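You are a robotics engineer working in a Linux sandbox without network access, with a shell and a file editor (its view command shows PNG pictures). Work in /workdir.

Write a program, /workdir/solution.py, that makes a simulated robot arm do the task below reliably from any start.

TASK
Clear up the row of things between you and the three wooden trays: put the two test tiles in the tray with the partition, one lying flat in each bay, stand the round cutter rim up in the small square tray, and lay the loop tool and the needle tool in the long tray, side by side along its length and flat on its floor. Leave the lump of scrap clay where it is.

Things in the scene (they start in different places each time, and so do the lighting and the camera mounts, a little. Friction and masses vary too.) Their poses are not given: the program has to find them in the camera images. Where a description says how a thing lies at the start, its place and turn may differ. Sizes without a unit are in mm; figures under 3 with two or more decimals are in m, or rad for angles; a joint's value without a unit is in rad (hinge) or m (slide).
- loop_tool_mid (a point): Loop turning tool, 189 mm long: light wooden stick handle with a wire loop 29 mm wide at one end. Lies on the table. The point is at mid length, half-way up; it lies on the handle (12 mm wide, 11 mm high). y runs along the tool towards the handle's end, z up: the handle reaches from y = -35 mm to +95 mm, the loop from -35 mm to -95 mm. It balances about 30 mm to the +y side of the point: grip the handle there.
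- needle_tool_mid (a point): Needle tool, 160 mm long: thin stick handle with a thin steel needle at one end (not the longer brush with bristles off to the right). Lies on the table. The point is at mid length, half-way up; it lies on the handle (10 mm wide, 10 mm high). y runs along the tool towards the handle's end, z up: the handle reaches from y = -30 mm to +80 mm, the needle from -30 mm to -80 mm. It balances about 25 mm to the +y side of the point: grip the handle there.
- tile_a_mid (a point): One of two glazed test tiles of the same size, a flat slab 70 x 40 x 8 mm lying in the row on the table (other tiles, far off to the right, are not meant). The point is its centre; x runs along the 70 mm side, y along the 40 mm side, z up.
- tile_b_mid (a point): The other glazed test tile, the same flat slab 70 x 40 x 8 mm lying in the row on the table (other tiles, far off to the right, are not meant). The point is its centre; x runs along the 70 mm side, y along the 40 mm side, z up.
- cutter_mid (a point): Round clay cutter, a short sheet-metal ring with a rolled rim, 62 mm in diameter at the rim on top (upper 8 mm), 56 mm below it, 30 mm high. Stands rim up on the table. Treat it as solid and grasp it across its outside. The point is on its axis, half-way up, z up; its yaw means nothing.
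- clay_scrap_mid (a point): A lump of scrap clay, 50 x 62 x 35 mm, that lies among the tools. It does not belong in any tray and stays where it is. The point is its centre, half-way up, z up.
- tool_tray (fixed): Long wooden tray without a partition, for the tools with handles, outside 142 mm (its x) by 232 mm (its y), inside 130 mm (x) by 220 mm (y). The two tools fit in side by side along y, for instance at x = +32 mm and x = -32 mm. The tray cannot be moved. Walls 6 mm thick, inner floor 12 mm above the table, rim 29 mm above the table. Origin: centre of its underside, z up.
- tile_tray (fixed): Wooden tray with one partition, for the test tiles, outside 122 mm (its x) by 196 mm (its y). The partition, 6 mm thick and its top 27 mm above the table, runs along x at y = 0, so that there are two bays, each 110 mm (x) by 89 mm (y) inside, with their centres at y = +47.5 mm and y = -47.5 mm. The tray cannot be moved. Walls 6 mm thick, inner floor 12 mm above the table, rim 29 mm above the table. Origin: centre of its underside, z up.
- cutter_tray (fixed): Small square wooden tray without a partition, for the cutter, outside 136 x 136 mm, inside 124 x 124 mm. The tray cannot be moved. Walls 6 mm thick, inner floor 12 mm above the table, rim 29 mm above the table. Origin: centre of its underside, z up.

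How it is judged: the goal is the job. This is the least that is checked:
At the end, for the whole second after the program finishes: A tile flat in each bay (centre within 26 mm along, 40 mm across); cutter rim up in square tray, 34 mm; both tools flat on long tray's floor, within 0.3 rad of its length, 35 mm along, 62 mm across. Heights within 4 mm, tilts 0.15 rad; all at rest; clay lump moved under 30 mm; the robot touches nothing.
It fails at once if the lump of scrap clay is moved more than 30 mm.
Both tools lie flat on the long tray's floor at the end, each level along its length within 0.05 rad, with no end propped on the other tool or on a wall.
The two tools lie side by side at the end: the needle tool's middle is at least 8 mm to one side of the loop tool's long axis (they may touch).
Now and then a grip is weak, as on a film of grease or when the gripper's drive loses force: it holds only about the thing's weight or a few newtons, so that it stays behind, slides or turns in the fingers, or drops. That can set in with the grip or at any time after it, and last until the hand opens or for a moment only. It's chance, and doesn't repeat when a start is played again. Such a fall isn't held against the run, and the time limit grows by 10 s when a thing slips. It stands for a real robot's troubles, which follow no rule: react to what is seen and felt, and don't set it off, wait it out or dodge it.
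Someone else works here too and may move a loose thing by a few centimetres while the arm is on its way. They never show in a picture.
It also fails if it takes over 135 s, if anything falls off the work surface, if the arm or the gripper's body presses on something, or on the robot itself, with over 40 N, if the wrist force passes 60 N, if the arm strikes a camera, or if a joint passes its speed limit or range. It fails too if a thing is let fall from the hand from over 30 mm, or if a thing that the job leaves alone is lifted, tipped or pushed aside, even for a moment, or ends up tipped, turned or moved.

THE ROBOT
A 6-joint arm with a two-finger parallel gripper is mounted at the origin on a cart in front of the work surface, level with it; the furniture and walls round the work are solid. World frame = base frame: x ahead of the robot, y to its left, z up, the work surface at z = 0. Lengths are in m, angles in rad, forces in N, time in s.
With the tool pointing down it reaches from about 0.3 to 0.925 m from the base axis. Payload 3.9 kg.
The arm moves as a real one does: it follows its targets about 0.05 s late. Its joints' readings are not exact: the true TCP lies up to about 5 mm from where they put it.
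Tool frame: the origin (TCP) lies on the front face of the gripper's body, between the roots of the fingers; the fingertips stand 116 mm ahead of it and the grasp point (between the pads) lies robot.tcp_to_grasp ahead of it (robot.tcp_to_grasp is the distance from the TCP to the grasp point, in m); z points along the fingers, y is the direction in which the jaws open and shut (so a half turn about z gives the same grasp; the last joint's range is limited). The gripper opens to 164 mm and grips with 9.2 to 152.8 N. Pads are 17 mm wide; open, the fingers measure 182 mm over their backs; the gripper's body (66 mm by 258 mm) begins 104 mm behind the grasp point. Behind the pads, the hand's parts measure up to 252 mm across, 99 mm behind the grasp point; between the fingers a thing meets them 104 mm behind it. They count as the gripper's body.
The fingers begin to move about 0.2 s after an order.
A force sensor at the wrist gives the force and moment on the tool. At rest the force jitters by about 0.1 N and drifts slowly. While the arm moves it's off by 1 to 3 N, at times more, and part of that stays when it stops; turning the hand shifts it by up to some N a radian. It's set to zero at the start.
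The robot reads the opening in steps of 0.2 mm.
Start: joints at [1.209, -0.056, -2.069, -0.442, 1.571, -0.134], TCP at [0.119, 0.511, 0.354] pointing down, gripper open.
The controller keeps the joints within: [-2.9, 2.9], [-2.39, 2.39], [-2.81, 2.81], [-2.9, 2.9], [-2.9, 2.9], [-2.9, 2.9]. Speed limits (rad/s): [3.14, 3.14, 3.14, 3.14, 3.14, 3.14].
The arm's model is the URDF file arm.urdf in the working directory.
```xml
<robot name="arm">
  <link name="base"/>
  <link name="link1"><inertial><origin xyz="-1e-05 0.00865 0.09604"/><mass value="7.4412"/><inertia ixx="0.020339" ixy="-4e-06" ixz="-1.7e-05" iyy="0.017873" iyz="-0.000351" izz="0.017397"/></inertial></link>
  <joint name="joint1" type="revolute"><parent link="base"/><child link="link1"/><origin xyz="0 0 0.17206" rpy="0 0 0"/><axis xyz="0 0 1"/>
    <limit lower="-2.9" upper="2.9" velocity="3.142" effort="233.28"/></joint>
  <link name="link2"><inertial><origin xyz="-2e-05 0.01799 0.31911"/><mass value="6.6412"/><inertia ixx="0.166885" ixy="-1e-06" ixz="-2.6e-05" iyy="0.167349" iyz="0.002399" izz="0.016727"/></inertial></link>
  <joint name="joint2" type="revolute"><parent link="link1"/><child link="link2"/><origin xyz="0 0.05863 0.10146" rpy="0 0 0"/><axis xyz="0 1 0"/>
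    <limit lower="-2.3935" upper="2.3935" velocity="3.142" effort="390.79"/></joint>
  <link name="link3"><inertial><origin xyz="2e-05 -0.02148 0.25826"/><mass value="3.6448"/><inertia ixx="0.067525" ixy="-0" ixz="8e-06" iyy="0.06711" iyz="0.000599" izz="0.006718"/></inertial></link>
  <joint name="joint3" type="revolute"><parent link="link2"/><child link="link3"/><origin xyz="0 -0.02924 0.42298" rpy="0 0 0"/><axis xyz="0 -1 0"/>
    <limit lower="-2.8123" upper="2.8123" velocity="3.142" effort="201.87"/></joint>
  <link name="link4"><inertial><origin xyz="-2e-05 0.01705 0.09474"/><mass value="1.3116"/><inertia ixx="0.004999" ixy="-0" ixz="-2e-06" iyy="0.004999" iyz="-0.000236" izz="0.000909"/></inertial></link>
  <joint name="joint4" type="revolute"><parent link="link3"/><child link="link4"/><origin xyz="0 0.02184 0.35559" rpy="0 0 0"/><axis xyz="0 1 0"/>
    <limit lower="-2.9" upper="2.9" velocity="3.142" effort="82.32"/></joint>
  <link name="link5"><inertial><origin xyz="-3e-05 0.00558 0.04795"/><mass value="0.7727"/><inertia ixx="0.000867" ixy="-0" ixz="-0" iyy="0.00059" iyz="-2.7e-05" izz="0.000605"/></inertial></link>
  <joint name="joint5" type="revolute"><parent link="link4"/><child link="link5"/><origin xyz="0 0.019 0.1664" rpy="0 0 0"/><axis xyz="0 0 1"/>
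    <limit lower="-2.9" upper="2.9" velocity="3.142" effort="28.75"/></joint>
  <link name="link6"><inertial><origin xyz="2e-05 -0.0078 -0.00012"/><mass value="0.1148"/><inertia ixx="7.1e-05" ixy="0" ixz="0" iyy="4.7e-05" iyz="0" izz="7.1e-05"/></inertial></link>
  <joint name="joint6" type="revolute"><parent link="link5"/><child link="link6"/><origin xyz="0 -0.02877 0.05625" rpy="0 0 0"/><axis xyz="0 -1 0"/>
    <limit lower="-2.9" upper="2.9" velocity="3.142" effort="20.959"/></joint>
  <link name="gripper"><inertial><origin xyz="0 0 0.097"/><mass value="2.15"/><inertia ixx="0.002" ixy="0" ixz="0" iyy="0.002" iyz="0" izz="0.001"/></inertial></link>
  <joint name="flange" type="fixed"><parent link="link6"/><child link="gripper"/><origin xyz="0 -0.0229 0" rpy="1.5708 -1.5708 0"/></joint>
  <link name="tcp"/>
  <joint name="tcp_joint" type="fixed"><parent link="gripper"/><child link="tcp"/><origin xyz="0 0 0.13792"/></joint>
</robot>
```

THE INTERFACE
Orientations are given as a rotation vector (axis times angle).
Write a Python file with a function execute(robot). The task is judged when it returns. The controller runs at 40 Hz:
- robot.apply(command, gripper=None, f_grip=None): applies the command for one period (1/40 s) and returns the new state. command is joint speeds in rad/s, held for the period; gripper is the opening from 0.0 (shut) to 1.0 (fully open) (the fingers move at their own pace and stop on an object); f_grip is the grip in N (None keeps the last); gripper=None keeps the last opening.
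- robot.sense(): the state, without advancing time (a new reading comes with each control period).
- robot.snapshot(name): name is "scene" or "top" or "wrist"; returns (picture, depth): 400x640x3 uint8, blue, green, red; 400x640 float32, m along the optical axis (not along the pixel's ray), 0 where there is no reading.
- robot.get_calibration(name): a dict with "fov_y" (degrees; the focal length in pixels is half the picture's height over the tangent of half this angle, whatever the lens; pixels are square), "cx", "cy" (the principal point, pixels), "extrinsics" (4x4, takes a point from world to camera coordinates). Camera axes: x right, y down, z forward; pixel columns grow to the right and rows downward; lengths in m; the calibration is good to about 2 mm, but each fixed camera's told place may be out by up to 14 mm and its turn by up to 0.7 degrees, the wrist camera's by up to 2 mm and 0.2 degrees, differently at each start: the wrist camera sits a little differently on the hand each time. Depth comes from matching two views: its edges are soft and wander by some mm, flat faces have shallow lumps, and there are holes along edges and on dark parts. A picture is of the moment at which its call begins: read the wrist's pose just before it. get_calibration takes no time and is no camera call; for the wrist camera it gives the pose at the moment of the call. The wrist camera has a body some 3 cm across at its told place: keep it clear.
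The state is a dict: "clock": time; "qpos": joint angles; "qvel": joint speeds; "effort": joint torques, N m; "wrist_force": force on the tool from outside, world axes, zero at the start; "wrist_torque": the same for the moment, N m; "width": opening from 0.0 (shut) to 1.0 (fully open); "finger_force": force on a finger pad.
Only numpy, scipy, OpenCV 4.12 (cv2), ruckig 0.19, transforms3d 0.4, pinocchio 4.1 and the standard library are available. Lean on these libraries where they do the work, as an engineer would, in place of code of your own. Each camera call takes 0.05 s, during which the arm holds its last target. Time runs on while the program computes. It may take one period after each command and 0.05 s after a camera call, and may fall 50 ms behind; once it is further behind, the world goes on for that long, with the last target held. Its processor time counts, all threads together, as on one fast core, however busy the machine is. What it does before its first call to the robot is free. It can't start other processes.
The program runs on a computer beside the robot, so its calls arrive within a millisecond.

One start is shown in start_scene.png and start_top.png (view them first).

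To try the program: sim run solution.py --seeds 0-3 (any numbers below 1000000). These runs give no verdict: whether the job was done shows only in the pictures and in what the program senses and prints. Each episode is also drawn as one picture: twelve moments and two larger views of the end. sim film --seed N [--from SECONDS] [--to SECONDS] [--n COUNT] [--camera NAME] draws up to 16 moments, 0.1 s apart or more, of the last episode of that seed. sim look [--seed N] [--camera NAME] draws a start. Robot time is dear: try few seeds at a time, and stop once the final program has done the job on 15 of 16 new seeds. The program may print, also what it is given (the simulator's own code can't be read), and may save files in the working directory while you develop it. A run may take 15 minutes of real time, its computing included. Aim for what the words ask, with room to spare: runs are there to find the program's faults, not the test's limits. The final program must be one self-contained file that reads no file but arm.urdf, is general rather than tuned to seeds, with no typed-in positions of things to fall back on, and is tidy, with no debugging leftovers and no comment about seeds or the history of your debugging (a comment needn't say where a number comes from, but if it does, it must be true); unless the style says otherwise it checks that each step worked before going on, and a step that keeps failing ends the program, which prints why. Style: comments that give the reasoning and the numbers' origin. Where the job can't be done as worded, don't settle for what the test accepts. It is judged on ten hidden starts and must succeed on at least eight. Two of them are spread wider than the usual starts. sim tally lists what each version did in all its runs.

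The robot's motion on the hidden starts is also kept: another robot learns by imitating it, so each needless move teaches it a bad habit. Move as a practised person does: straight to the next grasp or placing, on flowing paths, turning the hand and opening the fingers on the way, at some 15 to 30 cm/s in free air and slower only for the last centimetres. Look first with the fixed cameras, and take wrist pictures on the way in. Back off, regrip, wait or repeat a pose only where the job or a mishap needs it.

View /workdir/start_scene.png

View /workdir/start_top.png

```bash
cd /workdir; ls -la; cat arm.urdf | head -50; sim --help; nproc; python3 -V
```

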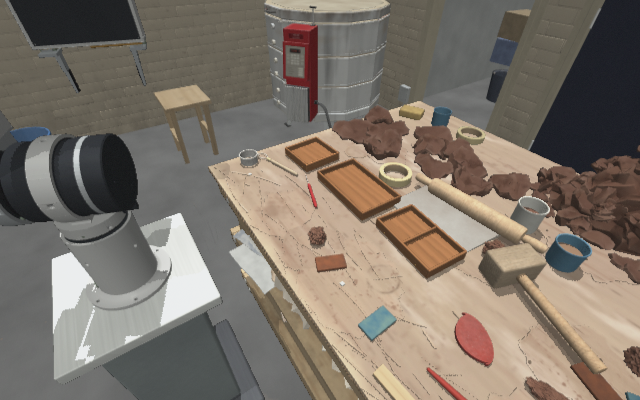

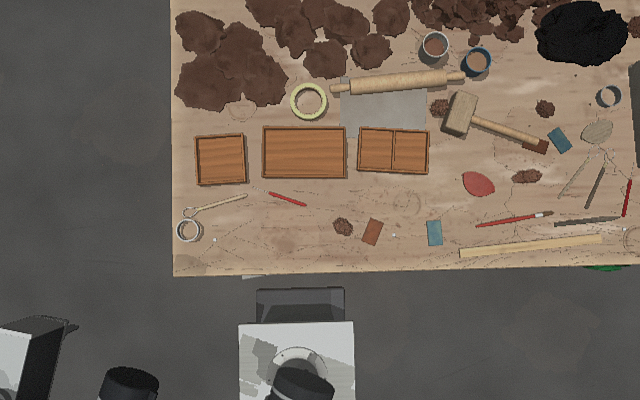

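```text
total 780
drwxr-xr-x  3 agent agent   4096 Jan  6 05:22 .
drwxr-xr-x 23 root  root    4096 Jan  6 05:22 ..
-rw-r--r--  1 agent agent   3058 Jan  1  1970 arm.urdf
drwxr-xr-x  2 agent agent   4096 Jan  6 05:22 pics
-rw-r--r--  1 agent agent 361374 Jan  1  1970 start_scene.png
-rw-r--r--  1 agent agent 417486 Jan  1  1970 start_top.png
<robot name="arm">
  <link name="base"/>
  <link name="link1"><inertial><origin xyz="-1e-05 0.00865 0.09604"/><mass value="7.4412"/><inertia ixx="0.020339" ixy="-4e-06" ixz="-1.7e-05" iyy="0.017873" iyz="-0.000351" izz="0.017397"/></inertial></link>
  <joint name="joint1" type="revolute"><parent link="base"/><child link="link1"/><origin xyz="0 0 0.17206" rpy="0 0 0"/><axis xyz="0 0 1"/>
    <limit lower="-2.9" upper="2.9" velocity="3.142" effort="233.28"/></joint>
  <link name="link2"><inertial><origin xyz="-2e-05 0.01799 0.31911"/><mass value="6.6412"/><inertia ixx="0.166885" ixy="-1e-06" ixz="-2.6e-05" iyy="0.167349" iyz="0.002399" izz="0.016727"/></inertial></link>
  <joint name="joint2" type="revolute"><parent link="link1"/><child link="link2"/><origin xyz="0 0.05863 0.10146" rpy="0 0 0"/><axis xyz="0 1 0"/>
    <limit lower="-2.3935" upper="2.3935" velocity="3.142" effort="390.79"/></joint>
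  <link name="link3"><inertial><origin xyz="2e-05 -0.02148 0.25826"/><mass value="3.6448"/><inertia ixx="0.067525" ixy="-0" ixz="8e-06" iyy="0.06711" iyz="0.000599" izz="0.006718"/></inertial></link>
  <joint name="joint3" type="revolute"><parent link="link2"/><child link="link3"/><origin xyz="0 -0.02924 0.42298" rpy="0 0 0"/><axis xyz="0 -1 0"/>
    <limit lower="-2.8123" upper="2.8123" velocity="3.142" effort="201.87"/></joint>
  <link name="link4"><inertial><origin xyz="-2e-05 0.01705 0.09474"/><mass value="1.3116"/><inertia ixx="0.004999" ixy="-0" ixz="-2e-06" iyy="0.004999" iyz="-0.000236" izz="0.000909"/></inertial></link>
  <joint name="joint4" type="revolute"><parent link="link3"/><child link="link4"/><origin xyz="0 0.02184 0.35559" rpy="0 0 0"/><axis xyz="0 1 0"/>
    <limit lower="-2.9" upper="2.9" velocity="3.142" effort="82.32"/></joint>
  <link name="link5"><inertial><origin xyz="-3e-05 0.00558 0.04795"/><mass value="0.7727"/><inertia ixx="0.000867" ixy="-0" ixz="-0" iyy="0.00059" iyz="-2.7e-05" izz="0.000605"/></inertial></link>
  <joint name="joint5" type="revolute"><parent link="link4"/><child link="link5"/><origin xyz="0 0.019 0.1664" rpy="0 0 0"/><axis xyz="0 0 1"/>
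    <limit lower="-2.9" upper="2.9" velocity="3.142" effort="28.75"/></joint>
  <link name="link6"><inertial><origin xyz="2e-05 -0.0078 -0.00012"/><mass value="0.1148"/><inertia ixx="7.1e-05" ixy="0" ixz="0" iyy="4.7e-05" iyz="0" izz="7.1e-05"/></inertial></link>
  <joint name="joint6" type="revolute"><parent link="link5"/><child link="link6"/><origin xyz="0 -0.02877 0.05625" rpy="0 0 0"/><axis xyz="0 -1 0"/>
    <limit lower="-2.9" upper="2.9" velocity="3.142" effort="20.959"/></joint>
  <link name="gripper"><inertial><origin xyz="0 0 0.097"/><mass value="2.15"/><inertia ixx="0.002" ixy="0" ixz="0" iyy="0.002" iyz="0" izz="0.001"/></inertial></link>
  <joint name="flange" type="fixed"><parent link="link6"/><child link="gripper"/><origin xyz="0 -0.0229 0" rpy="1.5708 -1.5708 0"/></joint>
  <link name="tcp"/>
  <joint name="tcp_joint" type="fixed"><parent link="gripper"/><child link="tcp"/><origin xyz="0 0 0.13792"/></joint>
</robot>usage: sim [-h] {run,look,film,tally} ...

positional arguments:
  {run,look,film,tally}

options:
  -h, --help            show this help message and exit
4
Python 3.13.15
```

```bash
cd /workdir; for c in run look film tally; do sim $c --help; done; ls pics; for s in 1 2 3 4 5 6; do sim look --seed $s --camera top; done; ls pics
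```

```text
usage: sim run [-h] [--seeds SEEDS] [--film] program

positional arguments:
  program

options:
  -h, --help     show this help message and exit
  --seeds SEEDS
  --film
usage: sim look [-h] [--seed SEED] [--camera CAMERA]

options:
  -h, --help       show this help message and exit
  --seed SEED
  --camera CAMERA
usage: sim film [-h] [--seed SEED] [--from START] [--to STOP] [--n N]
                [--camera CAMERA]

options:
  -h, --help       show this help message and exit
  --seed SEED
  --from START
  --to STOP
  --n N
  --camera CAMERA
usage: sim tally [-h] [program]

positional arguments:
  program

options:
  -h, --help  show this help message and exit
picture: /workdir/pics/look_1.png
picture: /workdir/pics/look_2.png
picture: /workdir/pics/look_3.png
picture: /workdir/pics/look_4.png
picture: /workdir/pics/look_5.png
picture: /workdir/pics/look_6.png
look_1.png
look_2.png
look_3.png
look_4.png
look_5.png
look_6.png
```

```bash
cd /workdir; python3 -c "
import cv2,numpy as np
im=[cv2.imread(f'pics/look_{i}.png') for i in range(1,7)]
print(im[0].shape)
cv2.imwrite('m.png',np.vstack([np.hstack(im[i:i+2]) for i in (0,2,4)]))"
```

View /workdir/m.png

```text
(400, 640, 3)
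```

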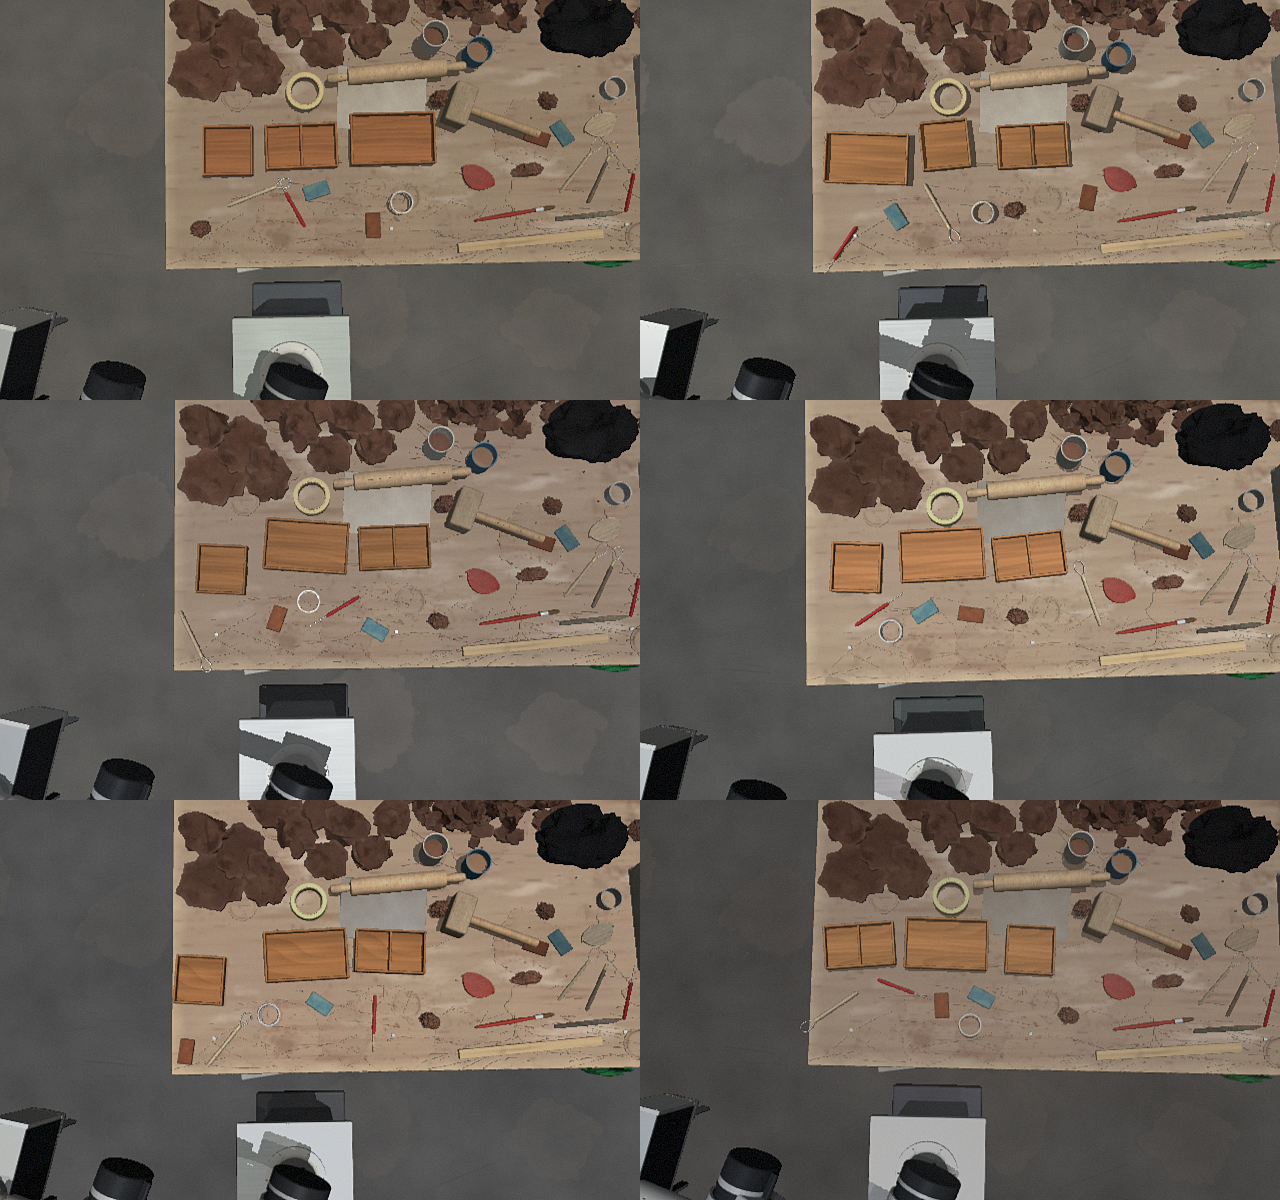

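```bash
cd /workdir; mkdir -p data; cat > probe.py <<'E'
import numpy as np, pickle, time
def execute(robot):
    d={'state':robot.sense(),'t2g':robot.tcp_to_grasp}
    for n in ('top','scene','wrist'):
        c=robot.get_calibration(n); d[n]=(robot.snapshot(n),c)
    d['top2']=(robot.snapshot('top'),robot.get_calibration('top'))
    print(d['state'],d['t2g'],[d[n][1] for n in ('top','scene','wrist')], [a for a in dir(robot) if a[0]!='_'])
    pickle.dump(d,open(f'data/p_{time.time_ns()}.pkl','wb'))
E
sim run probe.py --seeds 1; ls data pics
```

```text
seed 1: ran (1.5 s)
  peaks (forces smoothed over 0.04 s; joint_speed as a share of its limit): {'wrist_N': 0.05, 'joint_speed': 0.0}
  printed:
    {'clock': 0.0, 'qpos': array([ 1.20880332, -0.05622416, -2.06954014, -0.44138847,  1.57080366,
           -0.13419103]), 'qvel': array([-2.37209435e-04, -5.32892347e-05, -2.10274053e-03, -1.52969781e-04,
            2.23091087e-03,  1.59767741e-03]), 'effort': array([ 1.33595125e-02, -3.13483015e+01,  2.95682432e+01, -7.83488418e+00,
            2.06194784e-02,  1.26407455e-02]), 'wrist_force': array([0., 0., 0.]), 'wrist_torque': array([0.00846899, 0.00564567, 0.00319121]), 'finger_force': 0.0, 'width': 1.0001889552602705} 0.1042 [{'fov_y': 44.14527408003335, 'cx': 314.6463606121245, 'cy': 199.820313041268, 'extrinsics': array([[-1.90121029e-02, -9.99819172e-01,  4.05190869e-04,
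            -4.57812649e-02],
           [-9.98804080e-01,  1.89745393e-02, -4.50597017e-02,
             4.57655847e-01],
           [ 4.50438653e-02, -1.26138598e-03, -9.98984214e-01,
             1.32969342e+00],
           [ 0.00000000e+00,  0.00000000e+00,  0.00000000e+00,
             1.00000000e+00]])}, {'fov_y': 65.31882026503865, 'cx': 323.39460339546173, 'cy': 200.75150661790005, 'extrinsics': array([[ 0.80318551, -0.59571809, -0.00360501, -0.43835953],
           [-0.38771355, -0.51812682, -0.76237969,  0.19877708],
           [ 0.45229552,  0.61373004, -0.64711993,  0.68081144],
           [ 0.        ,  0.        ,  0.        ,  1.        ]])}, {'fov_y': 68.35136008469043, 'cx': 321.98220643250244, 'cy': 199.49040840887844, 'extrinsics': array([[ 9.73966148e-01, -2.26693402e-01, -2.09542653e-04,
            -1.82304148e-02],
           [-2.20795470e-01, -9.48834921e-01,  2.25746880e-01,
             4.83032006e-01],
           [-5.13741496e-02, -2.19823553e-01, -9.74185969e-01,
             5.95517208e-01],
           [ 0.00000000e+00,  0.00000000e+00,  0.00000000e+00,
             1.00000000e+00]])}] ['Unreachable', 'apply', 'get_calibration', 'sense', 'snapshot', 'tcp_to_grasp']
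1 run
data:
p_1799213018509790925.pkl

pics:
look_1.png
look_2.png
look_3.png
look_4.png
look_5.png
look_6.png
```

```bash
cd /workdir; cat > v.py <<'E'
import pickle,glob,cv2,numpy as np
import pinocchio as pin
d=pickle.load(open(sorted(glob.glob('data/p_*'))[0],'rb'))
def cloud(dep,c):
    f=200/np.tan(np.radians(c['fov_y'])/2); v,u=np.mgrid[:400,:640]
    P=np.dstack([(u-c['cx'])/f*dep,(v-c['cy'])/f*dep,dep]); T=np.linalg.inv(c['extrinsics'])
    return P@T[:3,:3].T+T[:3,3]
rows=[]
for n in ('top','scene','wrist'):
    (im,dep),c=d[n]; P=cloud(dep,c); print(n,np.linalg.inv(c['extrinsics']).round(3))
    h=cv2.applyColorMap(np.clip((P[...,2]+.02)/.07*255,0,255).astype('u1'),cv2.COLORMAP_TURBO); h[dep==0]=0
    rows.append(np.hstack([im,h]))
cv2.imwrite('m.png',np.vstack(rows))
m=pin.buildModelFromUrdf('arm.urdf'); da=m.createData(); pin.framesForwardKinematics(m,da,d['state']['qpos'])
T=da.oMf[m.getFrameId('tcp')].homogeneous; print(T.round(3)); print((np.linalg.inv(T)@np.linalg.inv(d['wrist'][1]['extrinsics'])).round(4))
print(np.abs(d['top'][0][1]-d['top2'][0][1])[150:250,200:400].mean(), np.abs(d['top'][0][0].astype(int)-d['top2'][0][0]).mean())
E
python3 v.py
```

View /workdir/m.png

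```text
top [[-1.900e-02 -9.990e-01  4.500e-02  3.960e-01]
 [-1.000e+00  1.900e-02 -1.000e-03 -5.300e-02]
 [ 0.000e+00 -4.500e-02 -9.990e-01  1.349e+00]
 [ 0.000e+00  0.000e+00  0.000e+00  1.000e+00]]
scene [[ 0.803 -0.388  0.452  0.121]
 [-0.596 -0.518  0.614 -0.576]
 [-0.004 -0.762 -0.647  0.591]
 [ 0.     0.     0.     1.   ]]
wrist [[ 0.974 -0.221 -0.051  0.155]
 [-0.227 -0.949 -0.22   0.585]
 [-0.     0.226 -0.974  0.471]
 [ 0.     0.     0.     1.   ]]
[[ 0.226  0.974 -0.     0.118]
 [ 0.974 -0.226 -0.001  0.511]
 [-0.001 -0.    -1.     0.354]
 [ 0.     0.     0.     1.   ]]
[[-9.000e-04 -9.744e-01 -2.247e-01  8.010e-02]
 [ 1.000e+00 -8.000e-04 -2.000e-04  1.890e-02]
 [ 0.000e+00 -2.247e-01  9.744e-01 -1.175e-01]
 [ 0.000e+00  0.000e+00  0.000e+00  1.000e+00]]
0.012789449 2.3519869791666665
```

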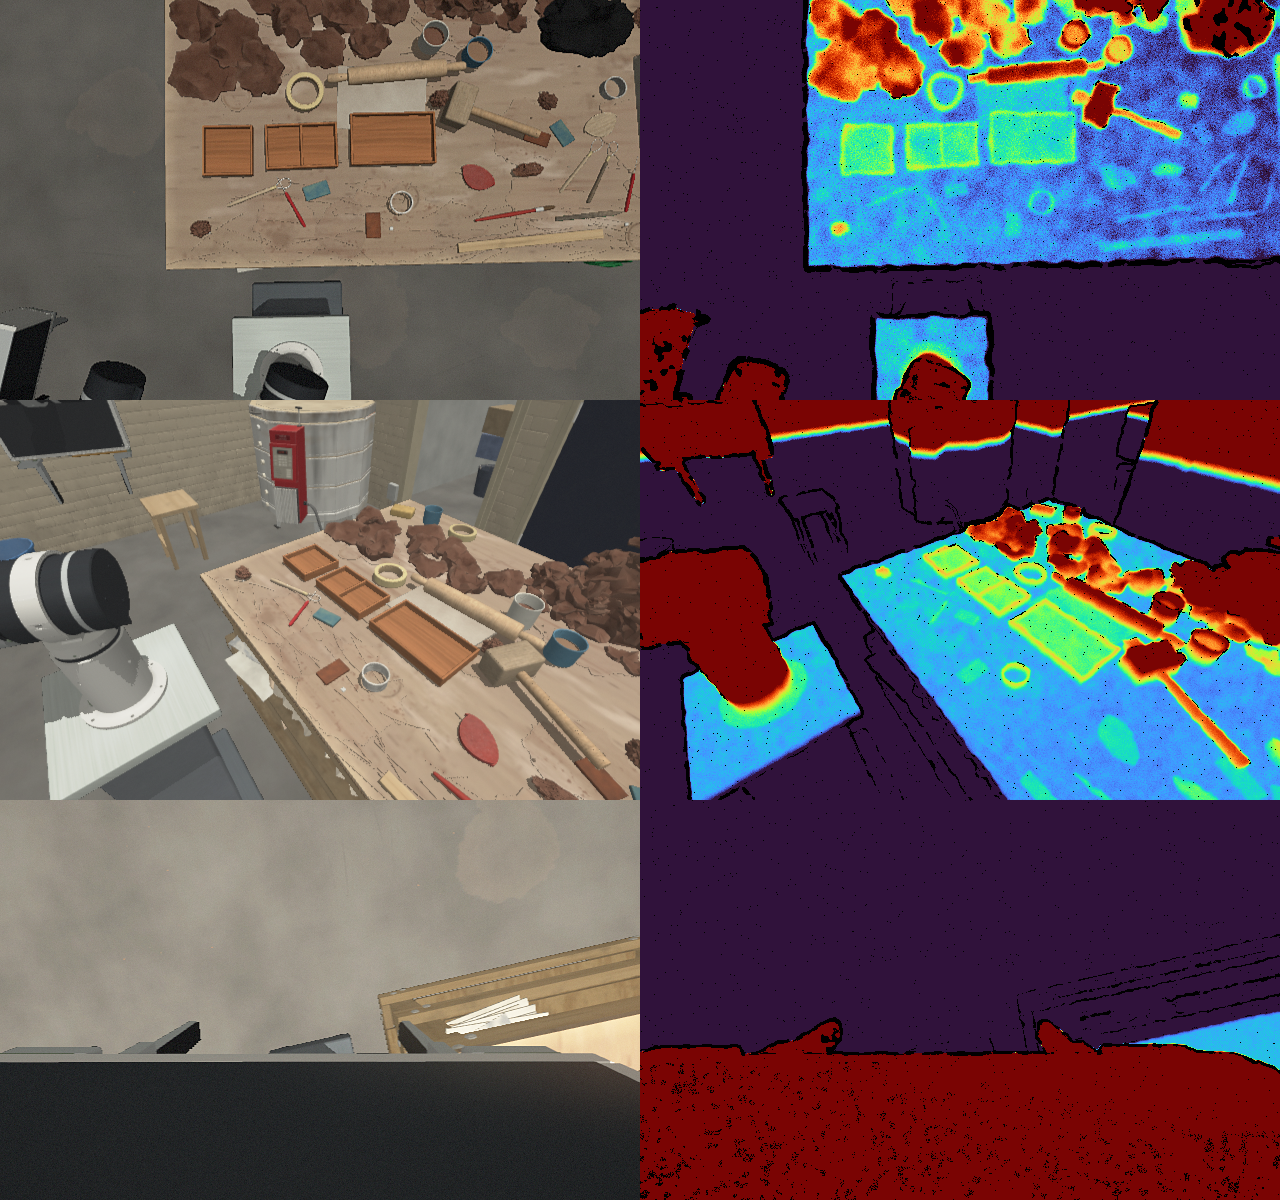

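```bash
cd /workdir; cat > probe.py <<'E'
import numpy as np, pickle, time, pinocchio as pin
m=pin.buildModelFromUrdf('arm.urdf'); da=m.createData(); F=m.getFrameId('tcp')
def fk(q):
    pin.framesForwardKinematics(m,da,q); return da.oMf[F].copy()
def ik(p,q):
    c,s=np.cos(p[3]),np.sin(p[3]); R=np.array([[c,s,0],[s,-c,0],[0,0,-1.]]); q=q.copy()
    for i in range(4):
        T=fk(q); e=np.r_[p[:3]+[0,0,.116]-T.translation,pin.log3(R@T.rotation.T)]
        q+=np.linalg.solve(pin.computeFrameJacobian(m,da,q,F,pin.LOCAL_WORLD_ALIGNED),e)
    return q
def execute(robot):
    d={'state':robot.sense(),'w':[],'log':[]}
    for n in ('top','scene'):
        c=robot.get_calibration(n); d[n]=(robot.snapshot(n),c)
    q=d['state']['qpos'].copy(); T=fk(q); p=np.r_[T.translation-[0,0,.116],np.arctan2(T.rotation[1,0],T.rotation[0,0])]
    def snap():
        s=robot.sense(); c=robot.get_calibration('wrist'); d['w'].append((robot.snapshot('wrist'),c,s))
    for g,gr,mid in [([.36,.22,.13,0],.3,0),([.36,0,.10,0],.3,1),([.36,-.25,.10,0],.5,0),([.58,-.2,.08,0],.25,0),([.58,.1,.08,1.2],.07,0)]:
        g=np.array(g); n=int(max(np.linalg.norm((g-p)[:3])/.2,1)*40)
        for k in range(1,n+1):
            u=k/n; s=u**3*(10-15*u+6*u*u); qn=ik(p+(g-p)*s,q); st=robot.apply((qn-q)*40,gripper=gr); q=qn
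            d['log'].append((st,q))
            if mid and k==n//2: snap()
        for k in range(4): d['log'].append((robot.apply(np.zeros(6)),q))
        p=g; snap()
    pickle.dump(d,open(f'data/f_{time.time_ns()}.pkl','wb'))
E
sim run probe.py --seeds 1-3; cat > v.py <<'E'
import pickle,glob,cv2,numpy as np
from probe import *
def cloud(dep,c):
    f=200/np.tan(np.radians(c['fov_y'])/2); v,u=np.mgrid[:400,:640]
    P=np.dstack([(u-c['cx'])/f*dep,(v-c['cy'])/f*dep,dep]); T=np.linalg.inv(c['extrinsics'])
    return P@T[:3,:3].T+T[:3,3]
for fi,fn in enumerate(sorted(glob.glob('data/f_*'))):
  d=pickle.load(open(fn,'rb'))
  rows=[]
  for (im,dep),c,s in d['w']:
    P=cloud(dep,c)
    h=cv2.applyColorMap(np.clip((P[...,2]+.01)/.05*255,0,255).astype('u1'),cv2.COLORMAP_TURBO); h[dep==0]=0
    rows.append(np.hstack([im,h])[:270])
    z=P[...,2][(dep>0)&(abs(P[...,2])<.008)]
    print((np.linalg.inv(fk(s['qpos']).homogeneous)@np.linalg.inv(c['extrinsics']))[:3,3].round(4),np.median(z).round(4),z.std().round(4))
  cv2.imwrite(f'm{fi}.png',np.vstack(rows))
for i,(s,q) in enumerate(d['log'][:150]):
    if i%4==0 or 104<i<116: print(i,round(s['clock'],3),((fk(s['qpos']).translation-fk(q).translation)*1e3).round(1),s['qvel'][0].round(2),round(s['width'],3),s['wrist_force'].round(2))
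E
python3 v.py
```

View /workdir/m0.png

```text
seed 1: ran (9.12 s)
  peaks (forces smoothed over 0.04 s; joint_speed as a share of its limit): {'wrist_N': 10.53, 'joint_speed': 0.33}
seed 2: ran (9.12 s)
  peaks (forces smoothed over 0.04 s; joint_speed as a share of its limit): {'wrist_N': 10.54, 'joint_speed': 0.33}; upsets: ['tile_a was moved 19 mm at 1.8 s']
seed 3: ran (9.12 s)
  peaks (forces smoothed over 0.04 s; joint_speed as a share of its limit): {'wrist_N': 10.54, 'joint_speed': 0.33}; upsets: ['tile_a was moved 25 mm at 3.0 s']
seed 1 drawn, picture: /workdir/pics/film_4_1.png
seed 2 drawn, picture: /workdir/pics/film_4_2.png
seed 3 drawn, picture: /workdir/pics/film_4_3.png
3 run
[ 0.0801  0.0189 -0.1174] -0.0029 0.0028
[ 0.0801  0.0189 -0.1174] -0.0032 0.0031
[ 0.0801  0.0189 -0.1174] -0.0033 0.0028
[ 0.0801  0.0189 -0.1174] -0.0032 0.0032
[ 0.0801  0.0189 -0.1175] -0.0033 0.0046
[ 0.0801  0.0189 -0.1175] -0.0037 0.0025
[ 0.0801  0.0189 -0.1175] -0.0014 0.0023
[ 0.0801  0.0189 -0.1174] -0.0017 0.0025
[ 0.0801  0.0189 -0.1174] -0.0018 0.0024
[ 0.0801  0.0189 -0.1174] -0.0018 0.003
[ 0.0801  0.0189 -0.1174] -0.0017 0.0042
[ 0.0801  0.0189 -0.1174] -0.0022 0.002
[ 0.0801  0.0189 -0.1175] -0.0035 0.0037
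[ 0.0801  0.0189 -0.1174] -0.004 0.0037
[ 0.0801  0.0189 -0.1174] -0.0044 0.0034
[ 0.0801  0.0189 -0.1175] -0.0045 0.0031
[ 0.0801  0.0189 -0.1175] -0.0008 0.0053
[ 0.0801  0.0189 -0.1174] -0.0044 0.005
0 0.125 [ 0. -0.  0.] -0.0 1.0 [-0.09  0.1  -0.04]
4 0.225 [-0.5  0.7  0.7] -0.01 1.0 [-0.43  0.42  0.4 ]
8 0.325 [-1.6  2.   1.2] -0.07 0.994 [-0.94  0.49  0.05]
12 0.425 [-2.9  3.7  1.8] -0.15 0.923 [-1.47  0.45 -0.71]
16 0.525 [-4.3  5.5  2.4] -0.26 0.835 [-0.79  0.6   0.29]
20 0.625 [-5.8  7.3  3.1] -0.37 0.744 [-1.4   1.84  1.1 ]
24 0.725 [-7.2  9.   3.8] -0.48 0.654 [-1.07  0.26  0.93]
28 0.825 [-8.4 10.5  4.3] -0.6 0.563 [-0.1   0.67  1.8 ]
32 0.925 [-9.3 11.5  4.8] -0.71 0.472 [-0.57  0.01  1.19]
36 1.025 [-9.8 12.1  5. ] -0.79 0.381 [ 0.21 -0.14  1.25]
40 1.125 [-9.9 12.2  5. ] -0.84 0.313 [ 0.29 -0.35  0.7 ]
44 1.225 [-9.6 11.8  4.9] -0.84 0.302 [-1.06 -2.37  0.36]
48 1.325 [-8.9 10.9  5. ] -0.8 0.301 [-0.05 -2.31 -1.45]
52 1.425 [-7.8  9.5  4.6] -0.71 0.301 [ 0.97 -2.57 -2.3 ]
56 1.525 [-6.4  7.8  4. ] -0.6 0.301 [ 1.75 -1.06 -2.48]
60 1.625 [-4.8  5.9  3.2] -0.46 0.301 [ 1.2  -1.9  -1.46]
64 1.725 [-3.2  3.9  2.5] -0.32 0.301 [ 0.97 -2.22 -1.48]
68 1.825 [-1.7  2.2  1.8] -0.19 0.301 [ 1.37 -1.14 -1.11]
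72 1.925 [-0.4  0.8  1.1] -0.08 0.301 [-0.29 -0.99  0.01]
76 2.025 [0.2 0.1 0.7] -0.01 0.301 [ 0.17 -0.31 -0.16]
80 2.125 [0.3 0.1 0.6] -0.0 0.301 [-0.21 -0.42 -0.02]
84 2.275 [0.3 0.7 0.6] -0.01 0.301 [-0.38  0.39  0.42]
88 2.375 [0.3 3.9 0.6] -0.15 0.301 [-0.75  2.15  0.12]
92 2.475 [0.3 8.3 1.2] -0.38 0.301 [-1.02  1.99 -0.14]
96 2.575 [ 0.3 12.6  1.8] -0.64 0.301 [-0.39  2.27  1.85]
100 2.675 [ 0.3 15.5  2.2] -0.86 0.301 [-1.26  1.55 -0.61]
104 2.825 [-0.1  8.6  0.9] -0.33 0.301 [-3.37 10.72 -1.42]
105 2.85 [ 0.1 13.7  1.9] -0.69 0.301 [-1.09 11.42  1.27]
106 2.875 [ 0.4 15.8  2.4] -0.89 0.301 [-0.46  5.62  0.89]
107 2.9 [ 0.5 16.1  2.5] -0.96 0.301 [-0.98  2.56  0.12]
108 2.925 [ 0.5 15.8  2.4] -0.98 0.301 [-0.76  0.7  -0.3 ]
109 2.95 [ 0.4 15.1  2.3] -0.97 0.301 [-0.29 -2.1   0.15]
110 2.975 [ 0.3 14.3  2.1] -0.93 0.301 [ 0.21 -2.8   0.05]
111 3.0 [ 0.2 13.4  1.9] -0.89 0.301 [ 0.36 -2.84 -0.2 ]
112 3.025 [ 0.2 12.4  1.9] -0.84 0.301 [ 0.01 -3.06 -0.5 ]
113 3.05 [ 0.2 11.4  1.9] -0.78 0.301 [-0.01 -4.12  0.1 ]
114 3.075 [ 0.2 10.3  1.8] -0.72 0.301 [-0.13 -2.84 -0.55]
115 3.1 [0.3 9.1 1.8] -0.65 0.301 [ 0.37 -2.42 -0.77]
116 3.125 [0.3 7.9 1.6] -0.58 0.301 [-0.1  -3.26 -0.52]
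120 3.225 [0.2 3.3 1. ] -0.29 0.301 [ 0.11 -3.44 -0.45]
124 3.325 [0.3 0.2 0.6] -0.06 0.301 [ 0.13 -2.03  0.11]
128 3.425 [ 0.3 -0.2  0.5] -0.0 0.301 [ 0.31 -0.22  0.17]
132 3.575 [0.3 0.3 0.4] -0.0 0.301 [ 0.3  -0.01  0.3 ]
136 3.675 [0.3 3.  0.4] -0.15 0.301 [-0.3   0.83  0.32]
140 3.775 [0.1 6.9 0.2] -0.38 0.337 [-0.67  2.86  0.58]
144 3.875 [-0.5 11.1 -0.4] -0.62 0.42 [-0.76  2.54  0.99]
148 3.975 [-0.5 14.4 -0.5] -0.81 0.487 [ 0.09  2.34 -0.16]
```

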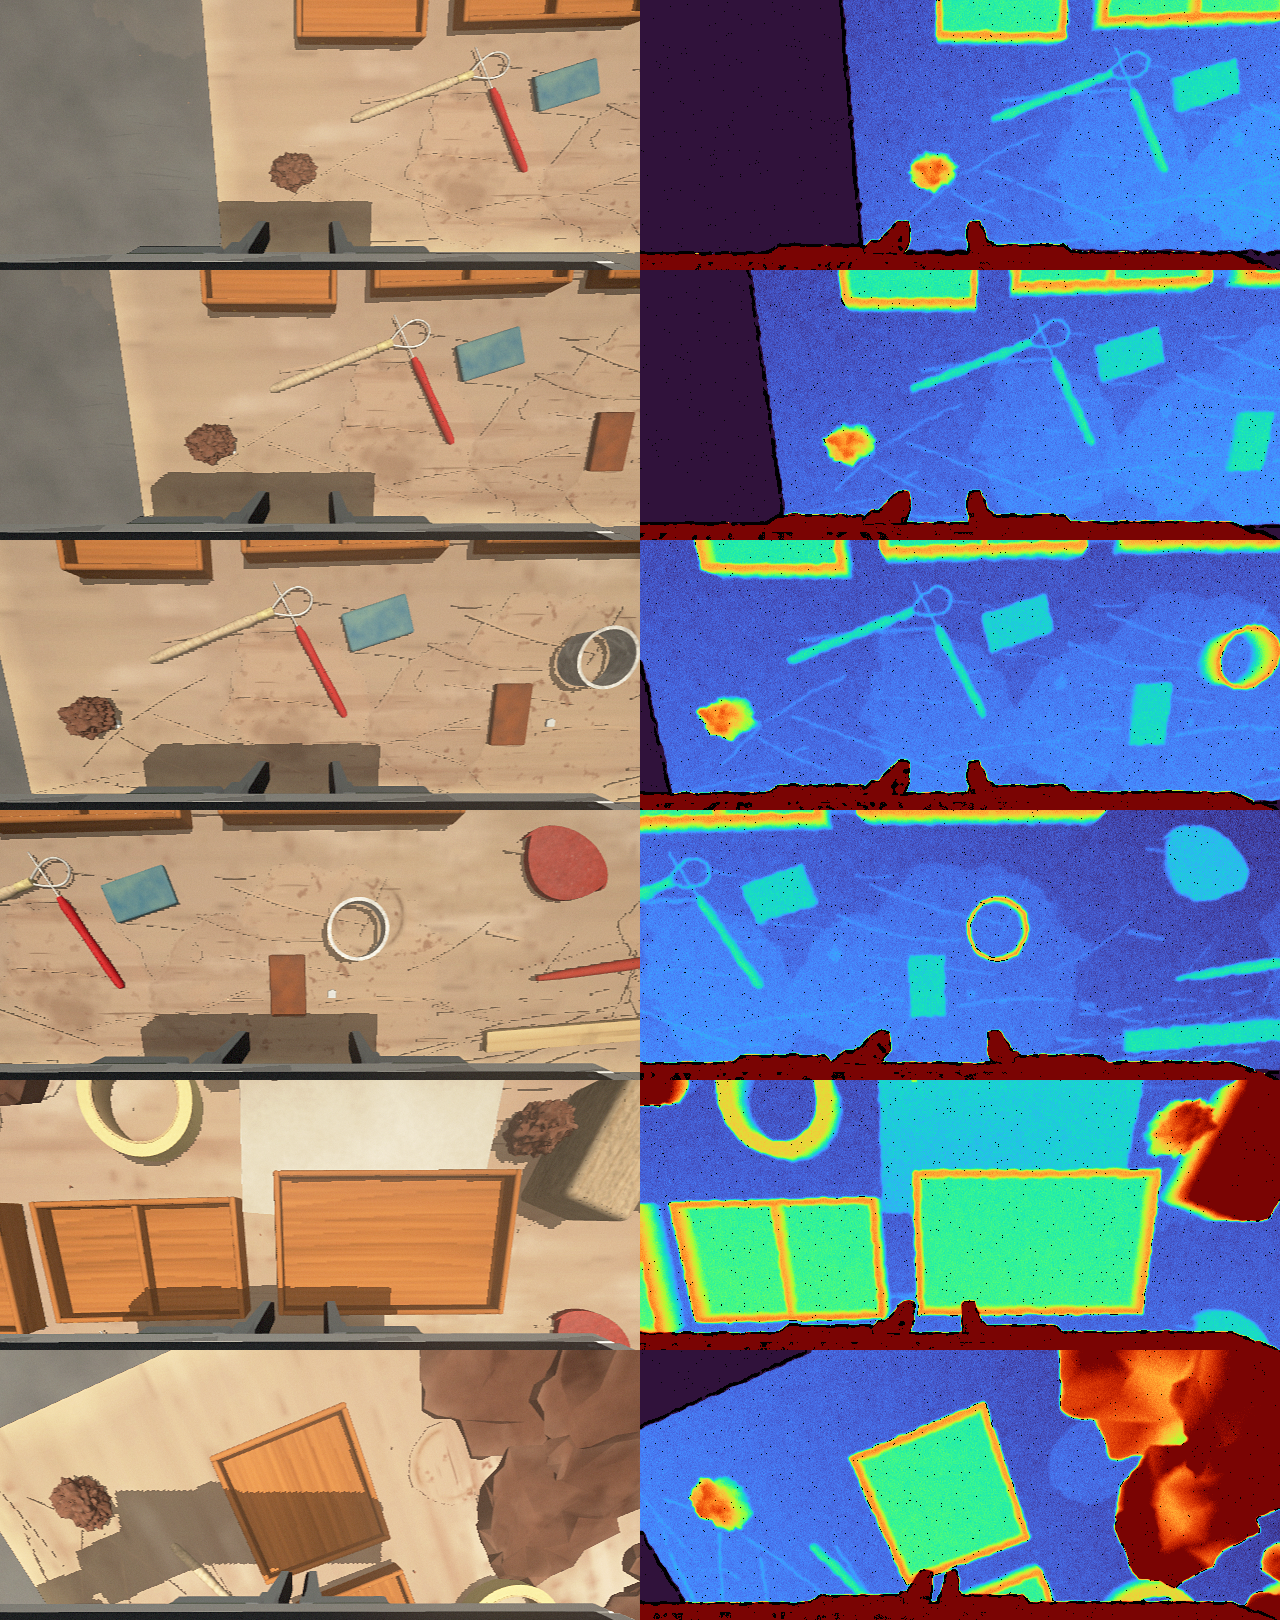

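```bash
cd /workdir; cat > v2.py <<'E'
import pickle,glob,cv2,numpy as np
from probe import *
def cloud(dep,c):
    f=200/np.tan(np.radians(c['fov_y'])/2); v,u=np.mgrid[:400,:640]
    P=np.dstack([(u-c['cx'])/f*dep,(v-c['cy'])/f*dep,dep]); T=np.linalg.inv(c['extrinsics'])
    return P@T[:3,:3].T+T[:3,3]
D=[pickle.load(open(fn,'rb')) for fn in sorted(glob.glob('data/f_*'))]
(im,dep),c,s=D[0]['w'][2]; P=cloud(dep,c)
h=cv2.applyColorMap(np.clip((P[...,2]+.005)/.015*255,0,255).astype('u1'),cv2.COLORMAP_TURBO)
a=np.hstack([cv2.resize(x[30:190,140:380],None,fx=3,fy=3,interpolation=0) for x in (im,h)])
rows=[a]+[cv2.resize(d['top'][0][0][110:280,150:510],None,fx=4,fy=4,interpolation=cv2.INTER_CUBIC) for d in D[:2]]
cv2.imwrite('m.png',np.vstack(rows))
for d in D:
 for k in (3,):
  (im,dep),c,s=d['w'][k]; P=cloud(dep,c)[dep>0]; T=fk(s['qpos']); Q=(P-T.translation)@T.rotation*1e3
  print('half',s['width']*82)
  for z in range(116,40,-6):
    m_=(Q[:,2]<z)&(Q[:,2]>z-6)&(abs(Q[:,0])<25)
    print(z,[ (np.percentile(Q[m_&(sg*Q[:,1]>0),1],[2,98]).round(1),np.percentile(Q[m_&(sg*Q[:,1]>0),0],[50,98]).round(1)) for sg in (1,-1) if (m_&(sg*Q[:,1]>0)).any()])
E
python3 v2.py
```

View /workdir/m.png

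View /workdir/pics/film_4_2.png

```text
half 40.945519931732285
116 [(array([20.9, 53.9]), array([4.9, 8.1])), (array([-140.8,  -22.6]), array([-1.9,  8.5]))]
110 [(array([ 40.6, 164.7]), array([7.8, 8.4])), (array([-64.9, -41.6]), array([4.5, 9.1]))]
104 [(array([ 40.4, 174.3]), array([7.6, 8.3])), (array([-52.7, -41.6]), array([7.2, 9. ]))]
98 [(array([ 40.1, 152.3]), array([7.5, 8.7])), (array([-164.6,  -41.9]), array([7.6, 8.9]))]
92 [(array([ 40.2, 167.5]), array([7.8, 8.8])), (array([-52.7, -10.3]), array([7.7, 8.8]))]
86 [(array([40.1, 64.6]), array([7.5, 8.9])), (array([-90.6, -41.2]), array([5.1, 8.5]))]
80 [(array([ 40.5, 157.7]), array([7.2, 9. ])), (array([-69.6, -41.2]), array([7.7, 8.5]))]
74 [(array([ 38. , 158.1]), array([7.4, 8.9])), (array([-53.4, -19. ]), array([7.7, 8.7]))]
68 [(array([ 40.4, 187.6]), array([ 7.4, 10. ])), (array([-63. , -26.6]), array([ 7.6, 10. ]))]
62 [(array([ 36.9, 174.9]), array([ 8.3, 12.5])), (array([-98.1, -41.1]), array([ 7.9, 11.6]))]
56 [(array([41. , 91.9]), array([12.8, 14.1])), (array([-111.2,  -36.9]), array([11.4, 13.2]))]
50 [(array([ 25.3, 100. ]), array([13.7, 14.4])), (array([-113.6,  -33.4]), array([13. , 14.1]))]
44 [(array([ 36.5, 115.3]), array([13.9, 17.3])), (array([-127.6,  -36.4]), array([13.4, 15.7]))]
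half 40.945519931732285
116 [(array([41.8, 54.1]), array([5.6, 8.7])), (array([-149.3,  -40.9]), array([3.5, 8.1]))]
110 [(array([42.2, 58.8]), array([8.4, 9.2])), (array([-92., -40.]), array([6.5, 9. ]))]
104 [(array([41.3, 73.8]), array([7.6, 9.5])), (array([-80.2, -39.9]), array([7.5, 9.1]))]
98 [(array([41.1, 58.7]), array([8.5, 9.5])), (array([-66.3, -39.7]), array([5.5, 9.6]))]
92 [(array([41.2, 59.7]), array([8.7, 9.7])), (array([-68.8, -39.9]), array([6.4, 9.6]))]
86 [(array([ 41.3, 122.7]), array([ 9.2, 10.3])), (array([-78.4, -39.8]), array([ 8., 10.]))]
80 [(array([ 41.7, 152. ]), array([ 9.5, 10.4])), (array([-114.6,  -39.9]), array([ 8.7, 10. ]))]
74 [(array([18.9, 57.2]), array([ 9.2, 10.2])), (array([-177.4,  -38.7]), array([ 8.8, 10.2]))]
68 [(array([17.3, 51.7]), array([ 9. , 11.7])), (array([-97.7, -39.9]), array([ 9.3, 11.2]))]
62 [(array([33.4, 54.5]), array([10.6, 13.2])), (array([-86.8, -39.1]), array([ 9.2, 13.5]))]
56 [(array([ 40.7, 137. ]), array([13.2, 14.7])), (array([-103.,  -39.]), array([12.3, 15. ]))]
50 [(array([38.5, 97.9]), array([14.6, 15. ])), (array([-114.9,  -40.3]), array([14.4, 15.4]))]
44 [(array([42.5, 69.7]), array([15.1, 17.6])), (array([-102.1,  -16.9]), array([14.8, 18.1]))]
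half 40.945519931732285
116 [(array([ 42.5, 160.4]), array([6.2, 7.5])), (array([-198.5,  -40.6]), array([5. , 8.1]))]
110 [(array([ 29.4, 159.4]), array([7. , 7.7])), (array([-192.9,   -9. ]), array([7. , 8.2]))]
104 [(array([ 36. , 176.2]), array([7.1, 7.9])), (array([-92.1, -36.7]), array([7.3, 8. ]))]
98 [(array([ 38.6, 133.8]), array([6.9, 8. ])), (array([-52.9, -38.7]), array([7.3, 8.2]))]
92 [(array([42. , 67.3]), array([7.4, 8.1])), (array([-50.9, -39.4]), array([6.9, 8. ]))]
86 [(array([ 42.6, 186. ]), array([7. , 8.2])), (array([-73.2, -39.4]), array([6. , 7.6]))]
80 [(array([35.1, 71.5]), array([7.7, 8.6])), (array([-70.9, -38.6]), array([7.2, 8.1]))]
74 [(array([44.4, 96.4]), array([7.7, 9.1])), (array([-130.3,  -39.1]), array([7.2, 8.6]))]
68 [(array([42.7, 82.4]), array([ 7.7, 11. ])), (array([-94.7, -39.1]), array([ 7.5, 10.1]))]
62 [(array([42.9, 83.9]), array([ 8.5, 12.6])), (array([-58.9, -39.6]), array([ 7.7, 12.2]))]
56 [(array([ 43.3, 102. ]), array([12.1, 13.5])), (array([-60.2, -38.4]), array([12.1, 13.8]))]
50 [(array([41.8, 90.6]), array([13. , 14.3])), (array([-75. , -38.7]), array([13. , 13.9]))]
44 [(array([40.3, 95.6]), array([12.9, 16.3])), (array([-106.8,  -38.9]), array([13.3, 16.3]))]
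```

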